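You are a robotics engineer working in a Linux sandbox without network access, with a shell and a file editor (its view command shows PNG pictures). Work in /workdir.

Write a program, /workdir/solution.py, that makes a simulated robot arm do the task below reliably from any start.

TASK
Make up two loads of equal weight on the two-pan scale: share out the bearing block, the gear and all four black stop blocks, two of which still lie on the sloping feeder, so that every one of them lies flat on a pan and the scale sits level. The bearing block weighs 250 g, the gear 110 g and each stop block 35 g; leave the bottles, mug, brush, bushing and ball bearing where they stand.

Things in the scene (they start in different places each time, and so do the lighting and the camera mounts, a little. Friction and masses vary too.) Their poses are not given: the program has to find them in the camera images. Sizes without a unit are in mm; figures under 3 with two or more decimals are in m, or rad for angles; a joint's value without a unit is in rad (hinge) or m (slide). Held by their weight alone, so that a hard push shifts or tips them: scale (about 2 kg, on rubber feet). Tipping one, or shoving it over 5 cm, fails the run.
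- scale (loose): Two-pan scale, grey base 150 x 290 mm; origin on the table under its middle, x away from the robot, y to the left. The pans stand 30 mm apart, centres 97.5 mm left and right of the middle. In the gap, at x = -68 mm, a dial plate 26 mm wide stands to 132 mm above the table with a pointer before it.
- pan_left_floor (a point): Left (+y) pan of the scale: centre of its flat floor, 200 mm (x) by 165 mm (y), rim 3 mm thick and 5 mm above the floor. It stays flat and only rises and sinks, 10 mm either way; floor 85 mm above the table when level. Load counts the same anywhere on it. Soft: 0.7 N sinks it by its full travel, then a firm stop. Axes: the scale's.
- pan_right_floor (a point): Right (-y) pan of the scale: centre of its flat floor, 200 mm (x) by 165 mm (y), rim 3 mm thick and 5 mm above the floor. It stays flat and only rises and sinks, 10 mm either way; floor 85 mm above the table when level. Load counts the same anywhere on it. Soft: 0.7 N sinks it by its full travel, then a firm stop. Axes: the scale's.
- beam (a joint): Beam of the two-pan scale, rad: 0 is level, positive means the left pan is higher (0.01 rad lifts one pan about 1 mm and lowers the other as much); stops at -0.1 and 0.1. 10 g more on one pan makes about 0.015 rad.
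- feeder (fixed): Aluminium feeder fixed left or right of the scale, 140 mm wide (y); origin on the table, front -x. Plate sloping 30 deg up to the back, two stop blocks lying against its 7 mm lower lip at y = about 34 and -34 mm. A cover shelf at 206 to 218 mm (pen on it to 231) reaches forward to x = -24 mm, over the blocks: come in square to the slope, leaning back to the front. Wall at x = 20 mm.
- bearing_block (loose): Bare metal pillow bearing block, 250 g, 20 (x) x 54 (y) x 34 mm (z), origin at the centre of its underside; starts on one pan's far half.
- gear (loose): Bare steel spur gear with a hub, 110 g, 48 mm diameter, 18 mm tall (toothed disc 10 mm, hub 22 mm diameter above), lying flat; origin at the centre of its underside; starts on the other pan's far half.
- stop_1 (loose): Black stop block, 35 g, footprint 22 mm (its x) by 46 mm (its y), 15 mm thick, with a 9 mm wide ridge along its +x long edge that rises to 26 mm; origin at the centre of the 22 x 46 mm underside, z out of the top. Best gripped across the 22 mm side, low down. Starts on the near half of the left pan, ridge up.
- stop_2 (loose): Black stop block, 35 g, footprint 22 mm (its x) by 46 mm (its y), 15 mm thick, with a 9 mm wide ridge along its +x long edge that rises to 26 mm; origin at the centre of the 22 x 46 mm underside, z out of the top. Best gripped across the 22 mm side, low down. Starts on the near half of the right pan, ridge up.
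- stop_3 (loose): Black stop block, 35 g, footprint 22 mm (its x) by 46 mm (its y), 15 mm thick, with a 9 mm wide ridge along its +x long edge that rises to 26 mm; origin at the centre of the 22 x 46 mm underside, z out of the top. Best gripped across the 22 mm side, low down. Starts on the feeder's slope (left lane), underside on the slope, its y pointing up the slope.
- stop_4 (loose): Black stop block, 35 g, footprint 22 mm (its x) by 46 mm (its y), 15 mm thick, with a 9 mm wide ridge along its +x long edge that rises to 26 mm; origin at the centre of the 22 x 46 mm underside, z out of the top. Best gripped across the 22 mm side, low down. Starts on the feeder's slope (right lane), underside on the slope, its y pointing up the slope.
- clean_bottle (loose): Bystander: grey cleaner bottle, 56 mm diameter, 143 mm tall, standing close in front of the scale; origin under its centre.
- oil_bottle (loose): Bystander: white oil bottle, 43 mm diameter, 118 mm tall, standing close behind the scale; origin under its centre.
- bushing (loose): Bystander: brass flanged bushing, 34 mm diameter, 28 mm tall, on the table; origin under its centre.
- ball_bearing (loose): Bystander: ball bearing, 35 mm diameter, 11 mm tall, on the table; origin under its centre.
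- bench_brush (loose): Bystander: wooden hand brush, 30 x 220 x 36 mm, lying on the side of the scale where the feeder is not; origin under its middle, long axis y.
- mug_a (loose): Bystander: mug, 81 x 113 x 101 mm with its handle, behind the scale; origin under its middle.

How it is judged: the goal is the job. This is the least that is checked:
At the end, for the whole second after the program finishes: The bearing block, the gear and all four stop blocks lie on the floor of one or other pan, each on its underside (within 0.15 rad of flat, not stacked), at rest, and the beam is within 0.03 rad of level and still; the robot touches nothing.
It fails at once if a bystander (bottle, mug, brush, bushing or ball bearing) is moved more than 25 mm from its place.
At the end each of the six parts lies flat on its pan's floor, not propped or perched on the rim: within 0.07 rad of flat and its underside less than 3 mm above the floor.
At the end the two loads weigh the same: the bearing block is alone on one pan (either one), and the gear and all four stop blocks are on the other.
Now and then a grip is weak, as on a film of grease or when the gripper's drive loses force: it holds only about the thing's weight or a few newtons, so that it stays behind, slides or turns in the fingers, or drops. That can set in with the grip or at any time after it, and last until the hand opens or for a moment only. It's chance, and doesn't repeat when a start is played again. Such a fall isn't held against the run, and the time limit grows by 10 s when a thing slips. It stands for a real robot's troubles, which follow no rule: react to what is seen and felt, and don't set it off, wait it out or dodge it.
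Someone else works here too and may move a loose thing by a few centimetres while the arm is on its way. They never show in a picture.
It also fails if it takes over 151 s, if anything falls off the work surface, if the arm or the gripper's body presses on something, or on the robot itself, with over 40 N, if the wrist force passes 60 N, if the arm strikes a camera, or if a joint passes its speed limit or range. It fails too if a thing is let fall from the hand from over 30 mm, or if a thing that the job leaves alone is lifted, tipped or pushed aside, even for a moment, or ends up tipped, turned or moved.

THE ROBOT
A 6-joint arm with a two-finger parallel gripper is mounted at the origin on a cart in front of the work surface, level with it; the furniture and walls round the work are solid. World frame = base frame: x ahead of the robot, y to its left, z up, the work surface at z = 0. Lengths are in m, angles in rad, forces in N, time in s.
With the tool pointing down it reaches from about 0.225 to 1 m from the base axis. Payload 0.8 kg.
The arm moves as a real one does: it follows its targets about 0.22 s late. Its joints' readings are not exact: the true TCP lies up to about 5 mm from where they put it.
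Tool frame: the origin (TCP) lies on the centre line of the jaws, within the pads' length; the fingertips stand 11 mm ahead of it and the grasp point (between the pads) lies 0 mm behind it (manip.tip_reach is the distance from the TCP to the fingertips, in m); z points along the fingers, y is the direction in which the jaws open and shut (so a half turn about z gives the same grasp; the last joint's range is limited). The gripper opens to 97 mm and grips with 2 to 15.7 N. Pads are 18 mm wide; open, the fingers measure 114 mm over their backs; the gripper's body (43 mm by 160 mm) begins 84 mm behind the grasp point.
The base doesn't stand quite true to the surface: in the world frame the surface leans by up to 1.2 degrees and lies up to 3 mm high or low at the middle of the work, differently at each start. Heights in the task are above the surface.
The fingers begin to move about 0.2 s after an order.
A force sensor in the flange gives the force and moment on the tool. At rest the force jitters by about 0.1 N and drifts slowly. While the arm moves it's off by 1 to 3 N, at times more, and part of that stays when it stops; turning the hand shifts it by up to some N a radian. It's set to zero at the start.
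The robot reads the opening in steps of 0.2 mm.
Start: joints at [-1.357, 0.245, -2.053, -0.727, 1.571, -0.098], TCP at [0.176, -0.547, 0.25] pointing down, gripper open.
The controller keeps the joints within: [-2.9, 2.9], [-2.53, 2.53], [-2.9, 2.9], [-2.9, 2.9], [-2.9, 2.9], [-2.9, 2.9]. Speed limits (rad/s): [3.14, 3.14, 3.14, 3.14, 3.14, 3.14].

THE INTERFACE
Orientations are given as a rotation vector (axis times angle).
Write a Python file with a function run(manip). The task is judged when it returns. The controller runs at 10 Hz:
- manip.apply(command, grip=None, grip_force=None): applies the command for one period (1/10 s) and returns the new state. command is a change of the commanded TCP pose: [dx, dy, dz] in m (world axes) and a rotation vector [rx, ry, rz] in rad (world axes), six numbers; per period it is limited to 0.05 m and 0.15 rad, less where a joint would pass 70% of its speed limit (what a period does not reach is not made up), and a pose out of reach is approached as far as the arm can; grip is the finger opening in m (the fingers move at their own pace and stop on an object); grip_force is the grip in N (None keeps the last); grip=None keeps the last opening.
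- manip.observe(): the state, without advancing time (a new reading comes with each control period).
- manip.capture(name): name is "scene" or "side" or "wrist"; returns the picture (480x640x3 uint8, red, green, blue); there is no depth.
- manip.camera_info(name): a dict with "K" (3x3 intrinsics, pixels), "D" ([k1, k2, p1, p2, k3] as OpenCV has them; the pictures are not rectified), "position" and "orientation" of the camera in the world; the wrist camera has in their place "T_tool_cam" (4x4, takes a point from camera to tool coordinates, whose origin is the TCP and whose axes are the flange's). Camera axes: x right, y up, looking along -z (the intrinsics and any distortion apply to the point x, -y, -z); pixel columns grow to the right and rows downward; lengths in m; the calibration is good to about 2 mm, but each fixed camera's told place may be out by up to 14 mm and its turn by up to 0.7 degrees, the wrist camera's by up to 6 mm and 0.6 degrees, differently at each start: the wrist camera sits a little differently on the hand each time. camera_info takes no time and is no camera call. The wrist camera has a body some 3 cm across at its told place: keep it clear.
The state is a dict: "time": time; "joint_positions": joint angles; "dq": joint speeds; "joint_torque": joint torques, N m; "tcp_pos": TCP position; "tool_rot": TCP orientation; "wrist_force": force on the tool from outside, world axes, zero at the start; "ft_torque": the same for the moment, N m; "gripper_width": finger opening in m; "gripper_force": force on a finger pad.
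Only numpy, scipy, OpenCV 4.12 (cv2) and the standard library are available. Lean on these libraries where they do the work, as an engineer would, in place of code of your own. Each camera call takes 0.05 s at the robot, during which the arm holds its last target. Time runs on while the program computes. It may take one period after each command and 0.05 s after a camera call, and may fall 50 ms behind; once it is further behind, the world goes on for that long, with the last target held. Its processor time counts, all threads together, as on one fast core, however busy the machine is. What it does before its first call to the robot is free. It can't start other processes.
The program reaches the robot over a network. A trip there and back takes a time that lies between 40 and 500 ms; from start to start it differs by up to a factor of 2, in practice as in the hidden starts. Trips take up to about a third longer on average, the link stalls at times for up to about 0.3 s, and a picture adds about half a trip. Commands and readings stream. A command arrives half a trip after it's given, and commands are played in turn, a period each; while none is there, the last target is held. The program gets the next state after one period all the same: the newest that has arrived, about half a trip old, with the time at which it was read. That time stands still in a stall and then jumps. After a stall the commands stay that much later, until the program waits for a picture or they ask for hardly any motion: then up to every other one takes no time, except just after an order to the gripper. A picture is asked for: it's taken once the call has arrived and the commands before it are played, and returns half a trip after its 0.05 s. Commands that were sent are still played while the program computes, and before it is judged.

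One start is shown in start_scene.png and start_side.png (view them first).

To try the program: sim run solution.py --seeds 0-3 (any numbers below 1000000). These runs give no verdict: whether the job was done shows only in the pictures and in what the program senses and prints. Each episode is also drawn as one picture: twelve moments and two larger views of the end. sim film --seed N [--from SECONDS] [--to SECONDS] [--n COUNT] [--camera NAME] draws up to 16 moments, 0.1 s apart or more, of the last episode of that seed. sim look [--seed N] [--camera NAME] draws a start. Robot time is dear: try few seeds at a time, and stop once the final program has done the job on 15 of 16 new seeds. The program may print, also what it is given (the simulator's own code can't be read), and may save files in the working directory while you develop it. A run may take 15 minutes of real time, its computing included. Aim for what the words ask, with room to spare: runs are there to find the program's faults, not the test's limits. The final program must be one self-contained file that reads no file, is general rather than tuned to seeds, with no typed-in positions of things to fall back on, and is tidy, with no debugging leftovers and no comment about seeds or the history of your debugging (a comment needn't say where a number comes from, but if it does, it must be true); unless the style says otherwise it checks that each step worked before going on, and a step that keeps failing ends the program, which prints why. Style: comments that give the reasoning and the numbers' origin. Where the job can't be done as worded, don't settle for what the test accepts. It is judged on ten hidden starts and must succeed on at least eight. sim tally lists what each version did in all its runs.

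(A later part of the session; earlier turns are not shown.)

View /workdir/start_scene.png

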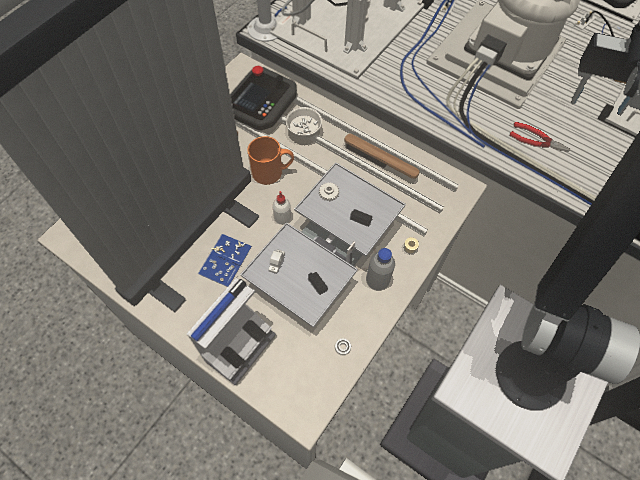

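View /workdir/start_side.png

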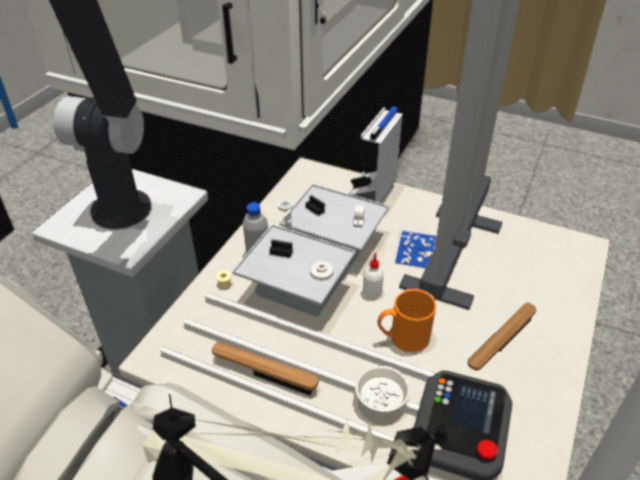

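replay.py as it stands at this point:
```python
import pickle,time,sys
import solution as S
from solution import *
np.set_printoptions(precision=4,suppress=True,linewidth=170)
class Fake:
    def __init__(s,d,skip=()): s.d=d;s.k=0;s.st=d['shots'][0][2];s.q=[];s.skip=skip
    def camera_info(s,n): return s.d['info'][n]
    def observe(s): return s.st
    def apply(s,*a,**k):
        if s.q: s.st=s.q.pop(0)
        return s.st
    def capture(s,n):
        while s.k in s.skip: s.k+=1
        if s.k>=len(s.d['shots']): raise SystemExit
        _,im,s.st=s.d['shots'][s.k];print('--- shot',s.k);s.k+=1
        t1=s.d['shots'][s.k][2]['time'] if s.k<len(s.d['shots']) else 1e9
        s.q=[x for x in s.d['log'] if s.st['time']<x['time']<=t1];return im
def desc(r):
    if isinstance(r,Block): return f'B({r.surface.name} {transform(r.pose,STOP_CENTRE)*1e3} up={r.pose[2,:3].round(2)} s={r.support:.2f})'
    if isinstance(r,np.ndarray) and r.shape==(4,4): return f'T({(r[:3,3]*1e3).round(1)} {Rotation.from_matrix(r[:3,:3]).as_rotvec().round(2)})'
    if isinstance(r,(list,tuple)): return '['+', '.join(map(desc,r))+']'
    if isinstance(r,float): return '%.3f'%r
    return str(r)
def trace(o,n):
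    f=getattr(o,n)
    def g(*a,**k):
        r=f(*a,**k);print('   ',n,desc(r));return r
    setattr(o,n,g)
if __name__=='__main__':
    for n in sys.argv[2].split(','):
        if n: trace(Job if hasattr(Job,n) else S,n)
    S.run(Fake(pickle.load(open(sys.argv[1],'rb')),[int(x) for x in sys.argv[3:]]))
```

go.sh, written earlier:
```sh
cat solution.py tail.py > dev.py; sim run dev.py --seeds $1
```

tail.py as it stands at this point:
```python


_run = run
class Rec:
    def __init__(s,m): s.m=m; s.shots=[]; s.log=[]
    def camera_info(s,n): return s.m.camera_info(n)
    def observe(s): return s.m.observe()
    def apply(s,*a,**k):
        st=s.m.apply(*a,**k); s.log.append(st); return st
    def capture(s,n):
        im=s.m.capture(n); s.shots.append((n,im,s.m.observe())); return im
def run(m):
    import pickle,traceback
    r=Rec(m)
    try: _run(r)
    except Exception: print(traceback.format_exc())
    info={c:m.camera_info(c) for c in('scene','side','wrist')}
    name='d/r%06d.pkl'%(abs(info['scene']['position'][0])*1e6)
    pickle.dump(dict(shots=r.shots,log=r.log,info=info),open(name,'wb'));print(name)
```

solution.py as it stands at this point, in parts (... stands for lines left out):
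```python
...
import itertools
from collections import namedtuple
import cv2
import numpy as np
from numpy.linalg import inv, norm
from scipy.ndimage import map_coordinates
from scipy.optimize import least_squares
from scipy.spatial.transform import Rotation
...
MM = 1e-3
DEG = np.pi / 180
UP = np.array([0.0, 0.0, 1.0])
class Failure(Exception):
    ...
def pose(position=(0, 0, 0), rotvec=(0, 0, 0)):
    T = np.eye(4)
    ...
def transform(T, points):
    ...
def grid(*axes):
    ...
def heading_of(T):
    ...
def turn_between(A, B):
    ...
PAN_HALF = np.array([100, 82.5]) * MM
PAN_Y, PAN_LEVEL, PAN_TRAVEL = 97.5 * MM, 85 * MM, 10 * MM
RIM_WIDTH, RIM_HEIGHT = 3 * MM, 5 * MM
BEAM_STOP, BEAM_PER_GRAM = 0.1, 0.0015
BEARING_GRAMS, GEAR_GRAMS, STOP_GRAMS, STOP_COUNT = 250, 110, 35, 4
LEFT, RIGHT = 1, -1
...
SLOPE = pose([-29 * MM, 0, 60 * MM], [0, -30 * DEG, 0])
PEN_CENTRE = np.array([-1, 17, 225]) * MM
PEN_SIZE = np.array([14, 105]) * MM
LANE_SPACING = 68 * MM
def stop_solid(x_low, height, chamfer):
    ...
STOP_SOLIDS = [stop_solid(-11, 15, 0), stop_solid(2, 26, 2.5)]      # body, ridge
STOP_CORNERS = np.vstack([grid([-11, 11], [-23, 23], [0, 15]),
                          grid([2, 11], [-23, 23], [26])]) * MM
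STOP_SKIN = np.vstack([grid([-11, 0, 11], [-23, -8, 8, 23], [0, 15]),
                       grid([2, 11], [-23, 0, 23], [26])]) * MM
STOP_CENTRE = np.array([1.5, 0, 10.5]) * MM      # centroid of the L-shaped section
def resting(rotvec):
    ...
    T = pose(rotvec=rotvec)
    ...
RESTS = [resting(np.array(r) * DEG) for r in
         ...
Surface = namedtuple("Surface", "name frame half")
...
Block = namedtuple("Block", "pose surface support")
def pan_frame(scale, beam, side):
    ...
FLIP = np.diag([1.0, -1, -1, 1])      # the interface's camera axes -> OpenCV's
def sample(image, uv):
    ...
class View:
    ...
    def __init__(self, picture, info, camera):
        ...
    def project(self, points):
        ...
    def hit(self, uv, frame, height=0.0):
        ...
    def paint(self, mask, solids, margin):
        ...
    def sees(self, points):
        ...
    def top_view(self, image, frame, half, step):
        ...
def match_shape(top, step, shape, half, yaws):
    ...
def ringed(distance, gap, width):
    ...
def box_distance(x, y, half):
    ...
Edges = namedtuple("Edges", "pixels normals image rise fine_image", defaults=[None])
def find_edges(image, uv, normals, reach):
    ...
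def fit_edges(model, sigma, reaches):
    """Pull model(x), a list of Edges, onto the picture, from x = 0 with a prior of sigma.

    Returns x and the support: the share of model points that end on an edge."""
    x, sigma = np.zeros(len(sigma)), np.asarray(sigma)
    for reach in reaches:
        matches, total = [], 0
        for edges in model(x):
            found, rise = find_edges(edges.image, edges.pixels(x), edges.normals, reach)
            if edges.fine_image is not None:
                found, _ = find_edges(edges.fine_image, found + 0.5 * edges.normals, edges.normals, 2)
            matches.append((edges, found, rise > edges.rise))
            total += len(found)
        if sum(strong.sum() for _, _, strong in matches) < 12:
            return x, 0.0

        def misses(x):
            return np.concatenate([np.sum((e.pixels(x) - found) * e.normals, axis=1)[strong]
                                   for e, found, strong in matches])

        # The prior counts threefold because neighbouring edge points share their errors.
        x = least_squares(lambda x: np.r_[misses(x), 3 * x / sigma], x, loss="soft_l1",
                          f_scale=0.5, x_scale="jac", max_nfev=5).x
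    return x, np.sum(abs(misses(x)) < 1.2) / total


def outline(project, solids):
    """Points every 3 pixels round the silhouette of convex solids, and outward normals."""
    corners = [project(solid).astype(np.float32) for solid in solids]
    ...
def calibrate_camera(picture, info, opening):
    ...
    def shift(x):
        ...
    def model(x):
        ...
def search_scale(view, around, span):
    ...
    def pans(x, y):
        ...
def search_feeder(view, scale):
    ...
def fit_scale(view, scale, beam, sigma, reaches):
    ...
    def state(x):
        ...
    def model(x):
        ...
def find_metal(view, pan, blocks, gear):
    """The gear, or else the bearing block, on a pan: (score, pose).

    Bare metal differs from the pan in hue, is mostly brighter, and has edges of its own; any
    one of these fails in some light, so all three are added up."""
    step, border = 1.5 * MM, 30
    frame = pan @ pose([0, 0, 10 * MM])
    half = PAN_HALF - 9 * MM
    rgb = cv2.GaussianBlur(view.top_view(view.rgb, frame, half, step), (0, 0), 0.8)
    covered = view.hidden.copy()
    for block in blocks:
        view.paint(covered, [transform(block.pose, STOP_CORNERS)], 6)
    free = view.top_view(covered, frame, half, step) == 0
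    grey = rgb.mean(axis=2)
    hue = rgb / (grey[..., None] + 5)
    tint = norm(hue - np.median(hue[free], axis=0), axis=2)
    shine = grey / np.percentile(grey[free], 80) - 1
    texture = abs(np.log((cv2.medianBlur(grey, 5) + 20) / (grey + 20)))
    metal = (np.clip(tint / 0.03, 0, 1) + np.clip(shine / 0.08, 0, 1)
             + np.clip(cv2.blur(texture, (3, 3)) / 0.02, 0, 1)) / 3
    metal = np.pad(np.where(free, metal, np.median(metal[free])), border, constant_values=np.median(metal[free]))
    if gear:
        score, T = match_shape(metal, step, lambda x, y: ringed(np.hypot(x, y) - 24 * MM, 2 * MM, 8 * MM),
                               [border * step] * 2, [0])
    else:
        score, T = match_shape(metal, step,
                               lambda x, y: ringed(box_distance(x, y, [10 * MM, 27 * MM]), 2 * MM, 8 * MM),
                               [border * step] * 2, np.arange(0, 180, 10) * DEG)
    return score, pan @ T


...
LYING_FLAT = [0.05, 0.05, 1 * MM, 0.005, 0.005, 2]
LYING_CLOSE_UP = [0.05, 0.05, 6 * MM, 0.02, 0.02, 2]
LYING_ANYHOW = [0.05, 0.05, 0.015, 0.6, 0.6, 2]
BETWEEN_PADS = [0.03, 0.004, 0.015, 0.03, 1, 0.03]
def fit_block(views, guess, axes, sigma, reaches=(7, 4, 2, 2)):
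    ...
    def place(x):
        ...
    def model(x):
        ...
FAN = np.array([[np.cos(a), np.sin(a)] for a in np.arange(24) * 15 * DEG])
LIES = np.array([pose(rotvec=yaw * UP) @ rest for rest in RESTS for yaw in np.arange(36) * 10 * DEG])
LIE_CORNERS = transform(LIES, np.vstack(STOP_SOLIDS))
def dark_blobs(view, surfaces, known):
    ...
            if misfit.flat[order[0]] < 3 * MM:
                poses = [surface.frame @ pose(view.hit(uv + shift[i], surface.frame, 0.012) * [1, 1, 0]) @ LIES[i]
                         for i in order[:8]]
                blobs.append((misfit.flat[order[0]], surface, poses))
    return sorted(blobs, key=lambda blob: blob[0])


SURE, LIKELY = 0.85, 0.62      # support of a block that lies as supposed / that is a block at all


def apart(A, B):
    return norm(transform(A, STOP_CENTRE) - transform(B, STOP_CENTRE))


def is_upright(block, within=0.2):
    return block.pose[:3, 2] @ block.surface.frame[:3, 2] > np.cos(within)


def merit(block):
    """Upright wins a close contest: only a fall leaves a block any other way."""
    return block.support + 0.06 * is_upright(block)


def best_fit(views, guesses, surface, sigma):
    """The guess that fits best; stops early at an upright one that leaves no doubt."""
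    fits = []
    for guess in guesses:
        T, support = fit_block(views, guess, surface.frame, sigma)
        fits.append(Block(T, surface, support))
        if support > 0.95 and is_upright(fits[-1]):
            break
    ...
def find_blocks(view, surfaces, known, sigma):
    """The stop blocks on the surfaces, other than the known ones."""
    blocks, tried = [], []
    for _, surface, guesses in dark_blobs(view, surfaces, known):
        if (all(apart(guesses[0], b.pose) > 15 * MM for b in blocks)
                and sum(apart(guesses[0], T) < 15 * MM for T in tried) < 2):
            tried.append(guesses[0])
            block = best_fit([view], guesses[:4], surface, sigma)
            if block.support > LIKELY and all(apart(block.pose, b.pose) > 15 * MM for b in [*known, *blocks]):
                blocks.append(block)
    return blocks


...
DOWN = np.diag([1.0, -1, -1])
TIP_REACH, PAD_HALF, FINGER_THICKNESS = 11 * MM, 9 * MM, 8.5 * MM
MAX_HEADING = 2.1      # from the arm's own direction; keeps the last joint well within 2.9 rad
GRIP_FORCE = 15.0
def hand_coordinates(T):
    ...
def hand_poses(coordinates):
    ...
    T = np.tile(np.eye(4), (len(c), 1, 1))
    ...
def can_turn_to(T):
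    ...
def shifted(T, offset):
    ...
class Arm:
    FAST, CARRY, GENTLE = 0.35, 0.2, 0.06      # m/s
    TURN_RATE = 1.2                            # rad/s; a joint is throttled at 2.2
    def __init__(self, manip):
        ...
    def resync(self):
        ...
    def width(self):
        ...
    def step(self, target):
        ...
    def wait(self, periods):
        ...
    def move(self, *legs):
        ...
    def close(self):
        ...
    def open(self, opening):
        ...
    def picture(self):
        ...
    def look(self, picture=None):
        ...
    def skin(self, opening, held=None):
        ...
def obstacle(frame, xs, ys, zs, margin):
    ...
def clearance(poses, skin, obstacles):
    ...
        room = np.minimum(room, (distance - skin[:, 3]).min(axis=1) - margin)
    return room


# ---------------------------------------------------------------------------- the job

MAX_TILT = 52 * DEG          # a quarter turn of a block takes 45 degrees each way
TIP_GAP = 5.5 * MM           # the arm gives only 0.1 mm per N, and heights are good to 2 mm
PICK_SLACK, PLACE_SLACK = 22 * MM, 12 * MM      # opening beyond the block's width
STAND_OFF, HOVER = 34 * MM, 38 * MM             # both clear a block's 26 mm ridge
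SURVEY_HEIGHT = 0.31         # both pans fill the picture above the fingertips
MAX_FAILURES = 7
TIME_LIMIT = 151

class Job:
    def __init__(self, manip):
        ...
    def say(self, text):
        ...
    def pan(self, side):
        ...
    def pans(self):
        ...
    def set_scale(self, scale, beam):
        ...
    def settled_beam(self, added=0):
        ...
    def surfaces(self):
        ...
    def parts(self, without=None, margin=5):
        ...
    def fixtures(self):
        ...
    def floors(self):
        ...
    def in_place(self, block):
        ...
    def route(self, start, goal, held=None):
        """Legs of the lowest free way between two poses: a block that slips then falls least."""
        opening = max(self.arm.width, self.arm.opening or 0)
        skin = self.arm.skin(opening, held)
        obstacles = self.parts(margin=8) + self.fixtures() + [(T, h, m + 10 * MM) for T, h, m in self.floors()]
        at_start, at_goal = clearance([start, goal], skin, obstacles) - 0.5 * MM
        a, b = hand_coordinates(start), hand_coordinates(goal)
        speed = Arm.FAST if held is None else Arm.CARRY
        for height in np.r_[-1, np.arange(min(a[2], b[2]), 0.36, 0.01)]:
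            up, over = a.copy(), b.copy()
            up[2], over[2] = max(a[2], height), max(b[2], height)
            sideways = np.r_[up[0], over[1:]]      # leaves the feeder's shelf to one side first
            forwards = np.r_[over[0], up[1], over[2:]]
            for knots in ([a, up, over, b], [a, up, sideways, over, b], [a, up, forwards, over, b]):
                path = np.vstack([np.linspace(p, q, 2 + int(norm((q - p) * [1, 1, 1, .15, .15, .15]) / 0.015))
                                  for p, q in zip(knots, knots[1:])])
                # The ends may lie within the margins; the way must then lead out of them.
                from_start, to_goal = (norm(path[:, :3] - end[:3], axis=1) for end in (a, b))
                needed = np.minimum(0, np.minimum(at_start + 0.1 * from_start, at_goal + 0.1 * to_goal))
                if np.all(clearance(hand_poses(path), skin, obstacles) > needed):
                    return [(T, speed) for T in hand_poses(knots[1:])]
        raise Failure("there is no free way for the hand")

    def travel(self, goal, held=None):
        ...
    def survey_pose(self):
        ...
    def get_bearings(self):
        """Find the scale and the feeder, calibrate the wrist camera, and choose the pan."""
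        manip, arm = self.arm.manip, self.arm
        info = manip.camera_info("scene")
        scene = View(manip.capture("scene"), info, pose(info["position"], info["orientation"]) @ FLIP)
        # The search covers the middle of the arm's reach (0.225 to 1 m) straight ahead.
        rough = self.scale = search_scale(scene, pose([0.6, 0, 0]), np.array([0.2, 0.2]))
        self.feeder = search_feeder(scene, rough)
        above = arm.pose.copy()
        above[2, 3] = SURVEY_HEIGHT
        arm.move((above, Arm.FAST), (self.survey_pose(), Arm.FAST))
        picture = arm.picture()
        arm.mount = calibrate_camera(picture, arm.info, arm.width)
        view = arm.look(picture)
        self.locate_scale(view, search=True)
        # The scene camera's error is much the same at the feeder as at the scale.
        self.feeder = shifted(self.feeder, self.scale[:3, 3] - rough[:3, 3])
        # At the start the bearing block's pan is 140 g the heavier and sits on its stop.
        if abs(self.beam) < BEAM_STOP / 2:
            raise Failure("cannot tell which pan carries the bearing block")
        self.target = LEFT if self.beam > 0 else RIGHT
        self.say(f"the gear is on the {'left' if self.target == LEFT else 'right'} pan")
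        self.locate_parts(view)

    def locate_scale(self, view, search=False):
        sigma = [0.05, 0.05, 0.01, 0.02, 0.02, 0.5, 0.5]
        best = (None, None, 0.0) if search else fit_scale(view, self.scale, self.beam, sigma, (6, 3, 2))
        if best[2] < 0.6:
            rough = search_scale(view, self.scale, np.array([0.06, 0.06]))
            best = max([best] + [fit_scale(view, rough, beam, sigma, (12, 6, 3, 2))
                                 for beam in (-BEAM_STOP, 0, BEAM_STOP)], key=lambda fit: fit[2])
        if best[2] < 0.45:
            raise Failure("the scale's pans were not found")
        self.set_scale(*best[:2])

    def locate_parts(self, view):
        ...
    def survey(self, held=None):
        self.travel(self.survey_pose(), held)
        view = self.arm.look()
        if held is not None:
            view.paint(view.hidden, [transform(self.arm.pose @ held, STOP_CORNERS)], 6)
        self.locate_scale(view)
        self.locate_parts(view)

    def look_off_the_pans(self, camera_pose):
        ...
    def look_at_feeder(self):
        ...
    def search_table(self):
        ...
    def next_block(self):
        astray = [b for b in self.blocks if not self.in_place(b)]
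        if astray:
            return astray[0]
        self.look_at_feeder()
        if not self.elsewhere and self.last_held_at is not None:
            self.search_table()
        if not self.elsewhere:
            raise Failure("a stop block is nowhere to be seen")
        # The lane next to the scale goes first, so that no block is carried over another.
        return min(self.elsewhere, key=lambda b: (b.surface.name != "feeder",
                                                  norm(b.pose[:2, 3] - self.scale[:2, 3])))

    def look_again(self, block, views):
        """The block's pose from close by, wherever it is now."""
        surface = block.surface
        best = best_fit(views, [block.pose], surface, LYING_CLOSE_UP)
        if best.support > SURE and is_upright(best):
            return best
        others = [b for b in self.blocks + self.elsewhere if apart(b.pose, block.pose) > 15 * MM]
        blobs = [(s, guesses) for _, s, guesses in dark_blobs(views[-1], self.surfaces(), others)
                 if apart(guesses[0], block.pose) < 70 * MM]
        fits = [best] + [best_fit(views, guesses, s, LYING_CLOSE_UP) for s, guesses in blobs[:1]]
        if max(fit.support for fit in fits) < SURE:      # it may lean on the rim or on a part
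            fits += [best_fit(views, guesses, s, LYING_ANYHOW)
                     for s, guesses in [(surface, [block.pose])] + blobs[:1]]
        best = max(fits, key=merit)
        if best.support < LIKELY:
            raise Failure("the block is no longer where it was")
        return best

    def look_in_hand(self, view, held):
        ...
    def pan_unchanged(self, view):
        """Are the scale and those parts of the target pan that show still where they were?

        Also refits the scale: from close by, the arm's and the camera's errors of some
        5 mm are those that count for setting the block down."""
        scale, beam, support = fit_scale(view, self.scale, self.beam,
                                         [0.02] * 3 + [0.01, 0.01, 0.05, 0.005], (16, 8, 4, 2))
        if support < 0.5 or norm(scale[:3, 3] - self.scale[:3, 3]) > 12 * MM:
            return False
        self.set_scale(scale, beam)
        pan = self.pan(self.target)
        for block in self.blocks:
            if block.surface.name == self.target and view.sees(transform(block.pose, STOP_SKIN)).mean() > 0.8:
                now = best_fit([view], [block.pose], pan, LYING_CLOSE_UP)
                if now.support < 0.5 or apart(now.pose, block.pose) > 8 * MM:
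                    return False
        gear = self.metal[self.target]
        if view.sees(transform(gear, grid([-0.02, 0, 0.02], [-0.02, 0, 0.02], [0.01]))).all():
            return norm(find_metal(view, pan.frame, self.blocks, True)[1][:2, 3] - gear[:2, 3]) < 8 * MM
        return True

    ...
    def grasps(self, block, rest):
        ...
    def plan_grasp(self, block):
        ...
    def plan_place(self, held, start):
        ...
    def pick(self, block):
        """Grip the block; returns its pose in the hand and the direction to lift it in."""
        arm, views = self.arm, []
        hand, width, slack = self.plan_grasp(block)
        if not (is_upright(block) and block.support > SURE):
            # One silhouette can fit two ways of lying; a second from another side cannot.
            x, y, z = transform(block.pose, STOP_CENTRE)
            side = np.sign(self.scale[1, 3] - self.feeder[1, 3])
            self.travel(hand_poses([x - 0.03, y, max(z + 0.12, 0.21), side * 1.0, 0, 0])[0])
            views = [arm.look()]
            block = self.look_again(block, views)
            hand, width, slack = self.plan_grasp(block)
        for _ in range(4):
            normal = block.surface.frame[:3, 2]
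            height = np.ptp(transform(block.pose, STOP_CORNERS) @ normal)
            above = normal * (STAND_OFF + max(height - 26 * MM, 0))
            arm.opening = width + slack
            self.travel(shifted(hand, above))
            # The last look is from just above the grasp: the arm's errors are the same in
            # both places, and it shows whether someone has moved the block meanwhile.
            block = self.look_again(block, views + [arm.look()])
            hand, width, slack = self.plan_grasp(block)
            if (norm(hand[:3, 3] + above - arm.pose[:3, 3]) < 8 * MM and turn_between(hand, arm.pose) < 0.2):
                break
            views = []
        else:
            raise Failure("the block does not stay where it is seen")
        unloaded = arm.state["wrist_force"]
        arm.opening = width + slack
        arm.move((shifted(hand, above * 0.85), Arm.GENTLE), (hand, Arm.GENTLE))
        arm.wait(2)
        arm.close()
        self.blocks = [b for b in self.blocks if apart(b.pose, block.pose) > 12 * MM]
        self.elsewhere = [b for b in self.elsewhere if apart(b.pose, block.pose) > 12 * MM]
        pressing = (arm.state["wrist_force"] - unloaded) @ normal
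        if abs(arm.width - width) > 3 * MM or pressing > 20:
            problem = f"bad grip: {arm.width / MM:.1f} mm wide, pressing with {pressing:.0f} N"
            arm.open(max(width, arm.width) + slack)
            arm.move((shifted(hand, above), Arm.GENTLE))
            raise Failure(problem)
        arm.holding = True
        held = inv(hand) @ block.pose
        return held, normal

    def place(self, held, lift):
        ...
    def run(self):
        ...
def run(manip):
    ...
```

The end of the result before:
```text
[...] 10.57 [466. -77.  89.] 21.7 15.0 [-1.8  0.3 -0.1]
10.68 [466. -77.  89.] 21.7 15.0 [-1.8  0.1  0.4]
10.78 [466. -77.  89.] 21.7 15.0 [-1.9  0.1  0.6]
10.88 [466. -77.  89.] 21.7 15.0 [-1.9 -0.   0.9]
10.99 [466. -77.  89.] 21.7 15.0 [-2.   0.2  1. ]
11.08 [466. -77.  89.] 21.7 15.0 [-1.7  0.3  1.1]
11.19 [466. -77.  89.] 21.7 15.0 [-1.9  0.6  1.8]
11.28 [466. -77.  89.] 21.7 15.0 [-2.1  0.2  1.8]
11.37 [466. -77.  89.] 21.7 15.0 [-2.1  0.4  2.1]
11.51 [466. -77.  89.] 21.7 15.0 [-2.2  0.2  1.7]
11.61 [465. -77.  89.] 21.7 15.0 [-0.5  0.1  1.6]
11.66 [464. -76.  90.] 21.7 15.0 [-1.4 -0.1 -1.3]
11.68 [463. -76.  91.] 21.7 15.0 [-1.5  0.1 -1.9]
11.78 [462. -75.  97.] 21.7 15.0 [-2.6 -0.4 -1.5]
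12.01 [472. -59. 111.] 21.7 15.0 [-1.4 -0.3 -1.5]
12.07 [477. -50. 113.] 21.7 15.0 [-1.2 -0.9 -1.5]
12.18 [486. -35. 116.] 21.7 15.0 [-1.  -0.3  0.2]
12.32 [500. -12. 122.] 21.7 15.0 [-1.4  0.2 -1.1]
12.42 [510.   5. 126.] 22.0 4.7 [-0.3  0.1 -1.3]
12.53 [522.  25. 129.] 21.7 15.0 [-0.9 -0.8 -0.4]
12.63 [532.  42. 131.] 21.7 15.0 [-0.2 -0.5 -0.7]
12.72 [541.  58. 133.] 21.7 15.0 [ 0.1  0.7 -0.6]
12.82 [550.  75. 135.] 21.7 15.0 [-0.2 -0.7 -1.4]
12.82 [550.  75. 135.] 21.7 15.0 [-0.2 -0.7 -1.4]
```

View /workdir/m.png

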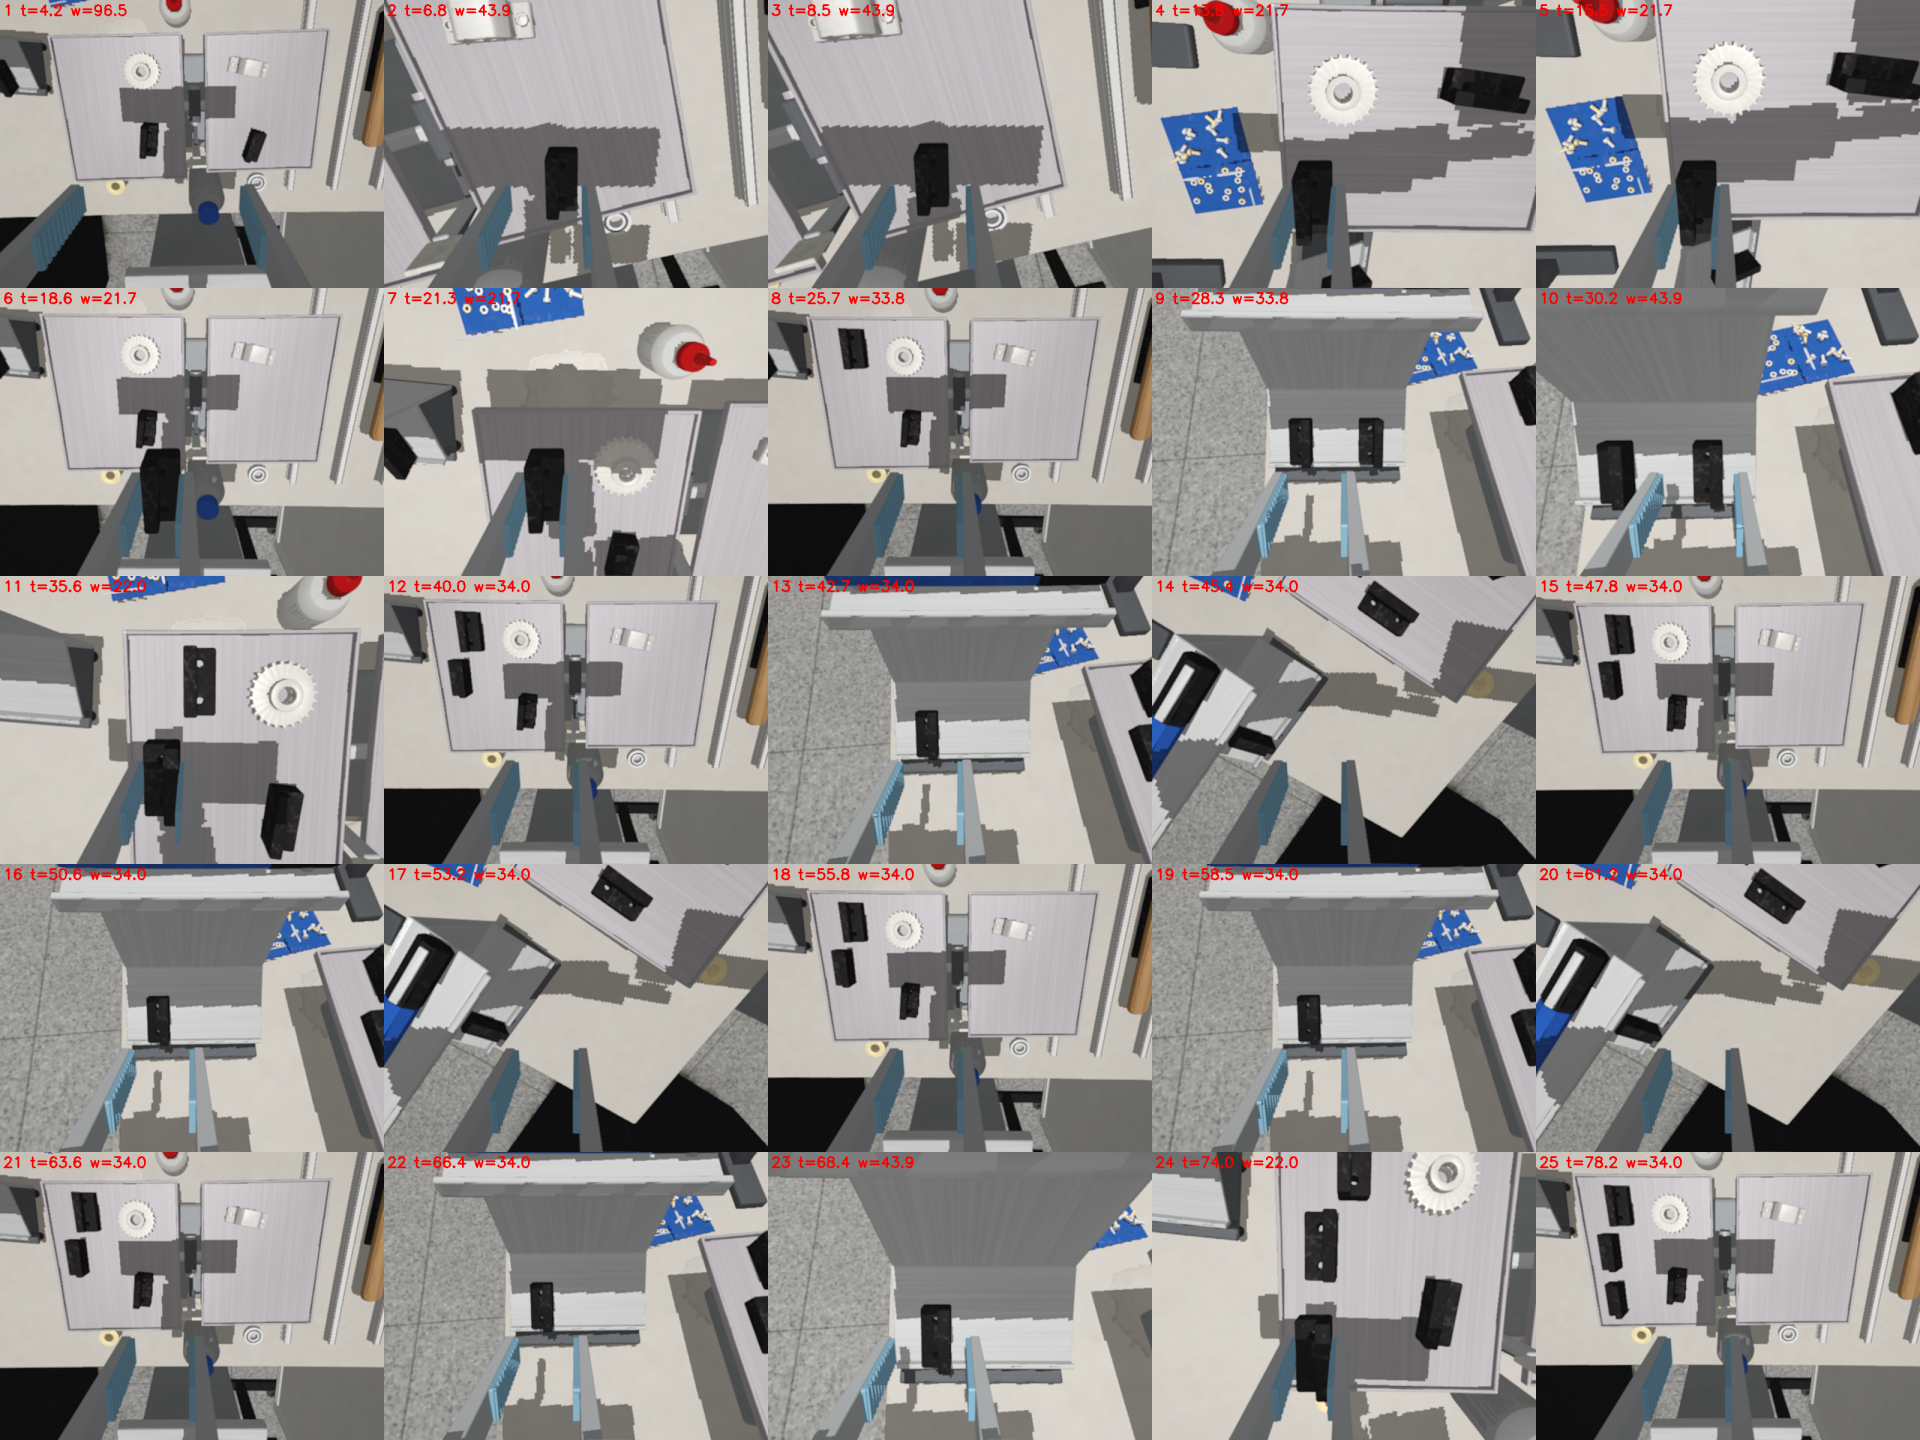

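```bash
cd /workdir; python3 - <<'E'
exec(open('ed.py').read())
rep('''        # The prior counts threefold because neighbouring edge points share their errors.
        x = least_squares(lambda x: np.r_[misses(x), 3 * x / sigma], x, loss="soft_l1",
                          f_scale=0.5, x_scale="jac", max_nfev=5).x
''','''        def residuals(x):
            # Large misses count only linearly, as they are mostly wrong edges.  The prior
            # counts threefold because neighbouring edge points share their errors.
            miss = misses(x)
            return np.r_[miss / (1 + (miss / 0.7) ** 2) ** 0.25, 3 * x / sigma]

        x = least_squares(residuals, x, x_scale="jac", max_nfev=5).x
''')
rep("SURE, LIKELY = 0.85, 0.62 ","SURE, LIKELY = 0.85, 0.7 ")
rep('''def merit(block):
    """Upright wins a close contest: only a fall leaves a block any other way."""
    return block.support + 0.06 * is_upright(block)
''','''def merit(block):
    """Support, but none for a fit that has sunk into its surface or left it sideways.
    Upright wins a close contest: only a fall leaves a block any other way."""
    corners = transform(inv(block.surface.frame) @ block.pose, STOP_CORNERS)
    if corners[:, 2].min() < -12 * MM or np.any(abs(corners[:, :2].mean(axis=0)) > block.surface.half + 3 * MM):
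        return 0.0
    return block.support + 0.06 * is_upright(block)
''')
rep("if block.support > LIKELY and all(","if merit(block) > LIKELY and all(")
rep("        if best.support < LIKELY:\n","        if merit(best) < LIKELY:\n")
rep('''        # The lane next to the scale goes first, so that no block is carried over another.
        return min(self.elsewhere, key=lambda b: (b.surface.name != "feeder",
''','''        # Clear sightings go first, and of these the nearest, so no block is carried over another.
        return min(self.elsewhere, key=lambda b: (b.support < SURE,
''')
rep('''                # The ends may lie within the margins; the way must then lead out of them.
                from_start, to_goal = (norm(path[:, :3] - end[:3], axis=1) for end in (a, b))
                needed = np.minimum(0, np.minimum(at_start + 0.1 * from_start, at_goal + 0.1 * to_goal))
''','''                # The ends may lie within the margins, and so may the way right above them.
                from_start, to_goal = (norm(path[:, :2] - end[:2], axis=1) for end in (a, b))
                needed = np.minimum(0, np.minimum(at_start + 0.3 * from_start, at_goal + 0.3 * to_goal))
''')
rep("clearance([start, goal], skin, obstacles) - 0.5 * MM","clearance([start, goal], skin, obstacles) - 2 * MM")
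rep('''        sigma = [0.05, 0.05, 0.01, 0.02, 0.02, 0.5, 0.5]
        best = (None, None, 0.0) if search else fit_scale(view, self.scale, self.beam, sigma, (6, 3, 2))
        if best[2] < 0.6:
            rough = search_scale(view, self.scale, np.array([0.06, 0.06]))
            best = max([best] + [fit_scale(view, rough, beam, sigma, (12, 6, 3, 2))
                                 for beam in (-BEAM_STOP, 0, BEAM_STOP)], key=lambda fit: fit[2])
        if best[2] < 0.45:
''','''        """Fit the scale from scratch, since it is loose too and the beam may have swung."""
        sigma = [0.05, 0.05, 0.01, 0.02, 0.02, 0.5, 0.5]
        rough = search_scale(view, pose(self.scale[:3, 3] * [1, 1, 0]), np.array([0.06, 0.06]))
        best = max((fit_scale(view, rough, beam, sigma, (12, 6, 3, 2))
                    for beam in (-0.75 * BEAM_STOP, 0, 0.75 * BEAM_STOP)), key=lambda fit: fit[2])
        if best[2] < 0.55:
''')
rep("def locate_scale(self, view, search=False)","def locate_scale(self, view)")
rep("self.locate_scale(view, search=True)","self.locate_scale(view)")
rep('''        scale, beam, support = fit_scale(view, self.scale, self.beam,
                                         [0.02] * 3 + [0.01, 0.01, 0.05, 0.005], (16, 8, 4, 2))
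''','''        # Sideways first: with all unknowns free at once, the fit can seize the wrong rim edge.
        scale, _, _ = fit_scale(view, self.scale, self.beam, [0.02, 0.02] + [1e-4] * 5, (20, 10))
        scale, beam, support = fit_scale(view, scale, self.beam,
                                         [0.02, 0.02, 0.005, 0.01, 0.01, 0.05, 0.005], (7, 4, 2))
''')
rep("        best = best_fit(views, [block.pose], surface, LYING_CLOSE_UP)\n","""        guess, _ = fit_block(views, block.pose, surface.frame, LYING_FLAT, (22, 12))
        best = best_fit(views, [guess], surface, LYING_CLOSE_UP)
""")
rep("            self.travel(shifted(hand, above))\n            # The last look is from just above the grasp: the arm's errors are the same in\n            # both places, and it shows whether someone has moved the block meanwhile.\n",
"""            # The last look is from just above the grasp and on the way down to it, so the
            # arm's errors and backlash are the same in both places.  It also shows whether
            # someone has moved the block meanwhile.
            arm.move(*self.route(arm.pose, shifted(hand, above + normal * 15 * MM)),
                     (shifted(hand, above), Arm.CARRY))
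""")
rep("""            if (norm(hand[:3, 3] + above - arm.pose[:3, 3]) < 8 * MM and turn_between(hand, arm.pose) < 0.2):""",
"""            if norm(hand[:3, 3] + above - arm.pose[:3, 3]) < 10 * MM and turn_between(hand, arm.pose) < 0.2:""")
rep('''        if abs(arm.width - width) > 3 * MM or pressing > 20:
            problem = f"bad grip: {arm.width / MM:.1f} mm wide, pressing with {pressing:.0f} N"
''','''        squeeze = arm.state["gripper_force"]
        if abs(arm.width - width) > 3 * MM or squeeze < GRIP_FORCE / 2 or pressing > 20:
            problem = f"bad grip: {arm.width / MM:.1f} mm wide, {squeeze:.1f} N, pressing down {pressing:.0f} N"
''')
save()
E
for f in r211291 r261106 r246894 r222964; do python3 replay.py d/$f.pkl fit_scale,look_again,pan_unchanged,look_in_hand | grep -v "^---" | cut -c1-130 | head -$([ $f = r211291 ] && echo 12 || echo 24); done; python3 replay.py d/r204723.pkl fit_scale,find_blocks,pan_unchanged 3 6 7| cut -c1-200 | head -60
```

```text
    fit_scale [T([530.   12.3  -5.1] [ 0.01  0.   -0.1 ]), -0.094, 0.935]
    fit_scale [T([530.   12.3  -5.1] [ 0.01  0.   -0.1 ]), -0.095, 0.935]
    fit_scale [T([530.   12.3  -5.1] [ 0.01  0.   -0.1 ]), -0.095, 0.929]
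   3.8 s  the gear is on the right pan
   3.8 s  1 of 4 stop blocks in place, beam at -0.094 rad
    look_again B(1 [497.9995  84.5319  82.2249] up=[0.01 0.01 1.  ] s=1.00)
    look_again B(1 [496.8846  85.821   84.2742] up=[0.   0.01 1.  ] s=0.99)
    look_in_hand T([ 3.5  0.2 13.3] [ 2.22 -2.21 -0.02])
    fit_scale [T([530.3  10.6  -5. ] [ 0.01  0.   -0.1 ]), -0.100, 0.355]
    fit_scale [T([530.5  11.1  -3.1] [ 0.01  0.   -0.1 ]), -0.099, 0.806]
    pan_unchanged True
    fit_scale [T([529.7  12.4  -3.2] [ 0.01  0.   -0.1 ]), -0.083, 0.929]
    fit_scale [T([543.9  35.5  -5.5] [0.   0.02 0.11]), 0.096, 0.925]
    fit_scale [T([543.9  35.4  -5.5] [0.   0.02 0.11]), 0.096, 0.925]
    fit_scale [T([543.9  35.5  -5.6] [0.   0.02 0.11]), 0.096, 0.928]
   4.1 s  the gear is on the left pan
   4.1 s  1 of 4 stop blocks in place, beam at +0.096 rad
    look_again B(-1 [498.4978 -62.4752  86.8337] up=[-0.    0.02  1.  ] s=1.00)
    look_in_hand T([ 2.2  0.3 14.2] [-2.22  2.22 -0.02])
    fit_scale [T([543.5  31.1  -5.5] [0.   0.02 0.11]), 0.100, 0.342]
    fit_scale [T([542.9  31.5  -3.2] [0.   0.03 0.1 ]), 0.100, 0.872]
    pan_unchanged True
    fit_scale [T([542.4  30.6  -1.5] [0.   0.02 0.11]), 0.097, 0.919]
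    fit_scale [T([542.4  30.6  -1.5] [0.   0.02 0.11]), 0.097, 0.919]
    fit_scale [T([542.4  30.6  -1.5] [0.   0.02 0.11]), 0.098, 0.919]
  15.1 s  2 of 4 stop blocks in place, beam at +0.097 rad
    look_again B(feeder [555.3782 271.8416  64.433 ] up=[-0.01  0.5   0.87] s=1.00)
  22.7 s  the block slipped out of the fingers
    fit_scale [T([543.9  30.2  -1.8] [0.   0.02 0.1 ]), 0.097, 0.905]
    fit_scale [T([543.9  30.2  -1.8] [0.   0.02 0.1 ]), 0.097, 0.908]
    fit_scale [T([543.9  30.1  -1.8] [0.   0.02 0.1 ]), 0.098, 0.908]
  24.7 s  2 of 4 stop blocks in place, beam at +0.097 rad
    look_again B(feeder [555.1888 273.3615  64.4898] up=[-0.01  0.5   0.87] s=1.00)
    look_in_hand T([-2.7  0.5 16.2] [2.1  2.08 0.26])
    fit_scale [T([543.8  30.6  -1.8] [0.   0.02 0.1 ]), 0.100, 0.955]
    fit_scale [T([543.6  30.8  -2.6] [0.   0.02 0.1 ]), 0.100, 1.000]
    fit_scale [T([537.2  31.   -1.2] [-0.    0.02 -0.06]), 0.098, 0.964]
    fit_scale [T([537.2  31.   -1.2] [-0.    0.02 -0.06]), 0.098, 0.964]
    fit_scale [T([537.2  31.   -1.2] [-0.    0.02 -0.06]), 0.098, 0.967]
   3.9 s  the gear is on the left pan
   3.9 s  1 of 4 stop blocks in place, beam at +0.098 rad
    look_again B(-1 [501.4269 -59.293   89.7085] up=[-0.02  0.02  1.  ] s=1.00)
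    look_in_hand T([ 1.9  0.3 13.7] [ 2.21 -2.21 -0.  ])
    fit_scale [T([535.6  28.7  -1.2] [-0.    0.02 -0.06]), 0.100, 0.837]
    fit_scale [T([535.4  28.8  -1.4] [-0.    0.02 -0.06]), 0.100, 0.952]
    pan_unchanged True
    fit_scale [T([537.1  28.6   1.2] [-0.    0.02 -0.06]), 0.094, 0.966]
    fit_scale [T([537.1  28.6   1.2] [-0.    0.02 -0.06]), 0.094, 0.970]
    fit_scale [T([537.1  28.6   1.2] [-0.    0.02 -0.06]), 0.094, 0.973]
  14.9 s  2 of 4 stop blocks in place, beam at +0.094 rad
    look_again B(feeder [ 526.8162 -251.2133   69.8798] up=[-0.    0.5   0.87] s=0.99)
    look_in_hand T([-2.8  0.5 15.7] [2.11 2.11 0.22])
    fit_scale [T([537.9  29.9   1.2] [-0.    0.02 -0.06]), 0.100, 0.840]
    fit_scale [T([538.2  29.6  -1.4] [-0.    0.02 -0.06]), 0.100, 0.954]
    pan_unchanged True
    fit_scale [T([536.2  27.6   0.7] [ 0.    0.02 -0.07]), 0.051, 0.957]
    fit_scale [T([536.2  27.6   0.7] [ 0.    0.02 -0.07]), 0.051, 0.957]
    fit_scale [T([536.2  27.6   0.7] [ 0.    0.02 -0.07]), 0.051, 0.957]
  28.4 s  3 of 4 stop blocks in place, beam at +0.051 rad
    look_again B(feeder [ 523.6913 -316.766    69.9796] up=[-0.    0.5   0.87] s=1.00)
    fit_scale [T([550.6  13.5  -2. ] [ 0.01  0.01 -0.11]), -0.093, 0.943]
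    fit_scale [T([550.6  13.5  -2. ] [ 0.01  0.01 -0.11]), -0.093, 0.943]
    fit_scale [T([550.6  13.5  -2. ] [ 0.01  0.01 -0.11]), -0.093, 0.943]
   4.2 s  the gear is on the right pan
   4.2 s  1 of 4 stop blocks in place, beam at -0.093 rad
    look_again B(1 [532.7643 123.9627  89.0517] up=[0.   0.01 1.  ] s=1.00)
    look_in_hand T([ 1.4  0.2 14.4] [ 2.21 -2.21 -0.01])
    fit_scale [T([550.8  10.7  -2. ] [ 0.01  0.01 -0.11]), -0.100, 0.586]
    fit_scale [T([551.2  11.1   0.2] [ 0.01  0.01 -0.12]), -0.100, 0.819]
    pan_unchanged True
    fit_scale [T([549.6  12.7   0.2] [ 0.01  0.01 -0.12]), -0.092, 0.935]
    fit_scale [T([549.6  12.7   0.2] [ 0.01  0.01 -0.12]), -0.091, 0.935]
    fit_scale [T([549.6  12.7   0.2] [ 0.01  0.01 -0.12]), -0.091, 0.935]
  16.7 s  2 of 4 stop blocks in place, beam at -0.092 rad
    look_again B(feeder [556.2616 281.1273  69.9462] up=[0.   0.5  0.87] s=1.00)
    look_in_hand T([-2.3  0.3 16. ] [2.14 2.13 0.19])
    fit_scale [T([552.8   8.    0.1] [ 0.01  0.01 -0.12]), -0.100, 0.846]
    fit_scale [T([552.8   8.5   1.3] [ 0.01  0.01 -0.12]), -0.099, 1.000]
    pan_unchanged True
    fit_scale [T([549.   12.5  -0.1] [ 0.01  0.01 -0.12]), -0.089, 0.905]
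    fit_scale [T([549.   12.5  -0.1] [ 0.01  0.01 -0.12]), -0.090, 0.905]
    fit_scale [T([549.   12.5  -0.1] [ 0.01  0.01 -0.12]), -0.089, 0.905]
  29.4 s  2 of 4 stop blocks in place, beam at -0.089 rad
  32.2 s  a stop block is nowhere to be seen
--- shot 0
--- shot 1
    fit_scale [T([520.4  15.   -9.8] [ 0.01 -0.01  0.03]), 0.098, 0.899]
    fit_scale [T([520.4  15.   -9.8] [ 0.01 -0.01  0.03]), 0.098, 0.893]
    fit_scale [T([520.4  15.1  -9.7] [ 0.01 -0.01  0.03]), 0.098, 0.890]
   4.2 s  the gear is on the left pan
    find_blocks [B(-1 [465.0521 -72.1621  74.741 ] up=[ 0.01 -0.    1.  ] s=1.00), B(1 [481.0093  79.313   95.9865] up=[ 0.01 -0.    1.  ] s=0.98)]
   4.2 s  1 of 4 stop blocks in place, beam at +0.098 rad
--- shot 2
   7.5 s  bad grip: 43.9 mm wide, 0.0 N, pressing down -0 N
--- shot 4
    fit_scale [T([515.9  10.2   0.3] [-0.   -0.   -0.04]), -0.013, 0.167]
    fit_scale [T([519.7  10.3   0.1] [ 0.   -0.01  0.01]), 0.032, 0.867]
    fit_scale [T([519.6  10.1  -0.1] [-0.   -0.01  0.01]), 0.038, 0.887]
    find_blocks []
numpy/_core/fromnumeric.py:3860: RuntimeWarning: Mean of empty slice.
  return _methods._mean(a, axis=axis, dtype=dtype,
numpy/_core/_methods.py:136: RuntimeWarning: invalid value encountered in divide
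  ret = um.true_divide(
Traceback (most recent call last):
  File "/workdir/replay.py", line 32, in <module>
    S.run(Fake(pickle.load(open(sys.argv[1],'rb')),[int(x) for x in sys.argv[3:]]))
    ~~~~~^^^^^^^^^^^^^^^^^^^^^^^^^^^^^^^^^^^^^^^^^^^^^^^^^^^^^^^^^^^^^^^^^^^^^^^^^^
  File "/workdir/solution.py", line 1134, in run
    job.run()
    ~~~~~~~^^
  File "/workdir/solution.py", line 1115, in run
    self.survey()
    ~~~~~~~~~~~^^
  File "/workdir/solution.py", line 855, in survey
    self.locate_parts(view)
    ~~~~~~~~~~~~~~~~~^^^^^^
  File "/workdir/solution.py", line 845, in locate_parts
    score, self.metal[pan.name] = find_metal(view, pan.frame, self.blocks, pan.name == self.target)
                                  ~~~~~~~~~~^^^^^^^^^^^^^^^^^^^^^^^^^^^^^^^^^^^^^^^^^^^^^^^^^^^^^^^
  File "/workdir/solution.py", line 396, in find_metal
    shine = grey / np.percentile(grey[free], 80) - 1
                   ~~~~~~~~~~~~~^^^^^^^^^^^^^^^^
IndexError: index -1 is out of bounds for axis 0 with size 0
```

```bash
cd /workdir; python3 - <<'E'
exec(open('ed.py').read())
rep("TIP_GAP = 5.5 * MM ","TIP_GAP = 6.0 * MM ")
rep("    grey = rgb.mean(axis=2)\n","    if free.mean() < 0.1:\n        return 0.0, pan\n    grey = rgb.mean(axis=2)\n")
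save()
t=open('tail.py').read()
t=t.replace("        st=s.m.apply(*a,**k); s.log.append(st); return st","""        if k.get('grip')==0:
            if not s.closed: s.n+=1; s.dist=0; s.closed=True
            s.dist+=np.hypot(*a[0][:2])
            if s.n in DROPS and s.dist>DROPS[s.n] and s.left.setdefault(s.n,4)>0:
                s.left[s.n]-=1; k=dict(k,grip=0.055)
        else: s.closed=False
        st=s.m.apply(*a,**k); s.log.append(st); return st""").replace("s.log=[]","s.log=[]; s.n=0; s.closed=False; s.left={}")
open('tail.py','w').write(t)
open('go.sh','w').write('cat solution.py tail.py > dev.py; echo "DROPS={$2}" >> dev.py; sim run dev.py --seeds $1 | grep -v drawn\n')
E
sh go.sh 5 "1:0.01,3:0.02"; sh go.sh 7 "2:0.06"
```

```text
seed 5: ran (84.78 s, 7.11 s of it while the program computed)
  peaks (forces smoothed over 0.04 s; joint_speed as a share of its limit): {'wrist_N': 3.8, 'joint_speed': 0.67}
  printed:
       4.0 s  the gear is on the left pan
       4.0 s  1 of 4 stop blocks in place, beam at +0.106 rad
      10.3 s  the block slipped out of the fingers
      12.1 s  1 of 4 stop blocks in place, beam at +0.107 rad
      22.8 s  2 of 4 stop blocks in place, beam at +0.098 rad
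      31.3 s  the block slipped out of the fingers
      33.0 s  2 of 4 stop blocks in place, beam at +0.099 rad
      47.1 s  3 of 4 stop blocks in place, beam at +0.049 rad
      51.9 s  there is no room to grip the block
      53.6 s  3 of 4 stop blocks in place, beam at +0.051 rad
      58.6 s  there is no room to grip the block
      60.5 s  3 of 4 stop blocks in place, beam at +0.049 rad
      65.9 s  there is no room to grip the block
      68.2 s  3 of 4 stop blocks in place, beam at +0.050 rad
      73.6 s  there is no room to grip the block
      76.1 s  3 of 4 stop blocks in place, beam at +0.051 rad
      83.0 s  there is no room to grip the block
      83.0 s  giving up: too many steps have failed
    d/r233706.pkl
1 run
seed 7: ran (61.1 s, 6.92 s of it while the program computed)
  peaks (forces smoothed over 0.04 s; joint_speed as a share of its limit): {'wrist_N': 4.1, 'joint_speed': 0.59}
  printed:
       4.3 s  the gear is on the right pan
       4.3 s  1 of 4 stop blocks in place, beam at -0.092 rad
      15.8 s  2 of 4 stop blocks in place, beam at -0.091 rad
      25.2 s  the block slipped out of the fingers
      27.2 s  2 of 4 stop blocks in place, beam at -0.094 rad
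      29.9 s  there is no room to grip the block
      33.0 s  2 of 4 stop blocks in place, beam at -0.092 rad
      35.7 s  there is no room to grip the block
      38.7 s  2 of 4 stop blocks in place, beam at -0.091 rad
      41.4 s  there is no room to grip the block
      44.5 s  2 of 4 stop blocks in place, beam at -0.091 rad
      47.0 s  there is no room to grip the block
      50.3 s  2 of 4 stop blocks in place, beam at -0.092 rad
      53.0 s  there is no room to grip the block
      56.1 s  2 of 4 stop blocks in place, beam at -0.092 rad
      58.9 s  there is no room to grip the block
      58.9 s  giving up: too many steps have failed
    d/r195814.pkl
1 run
```

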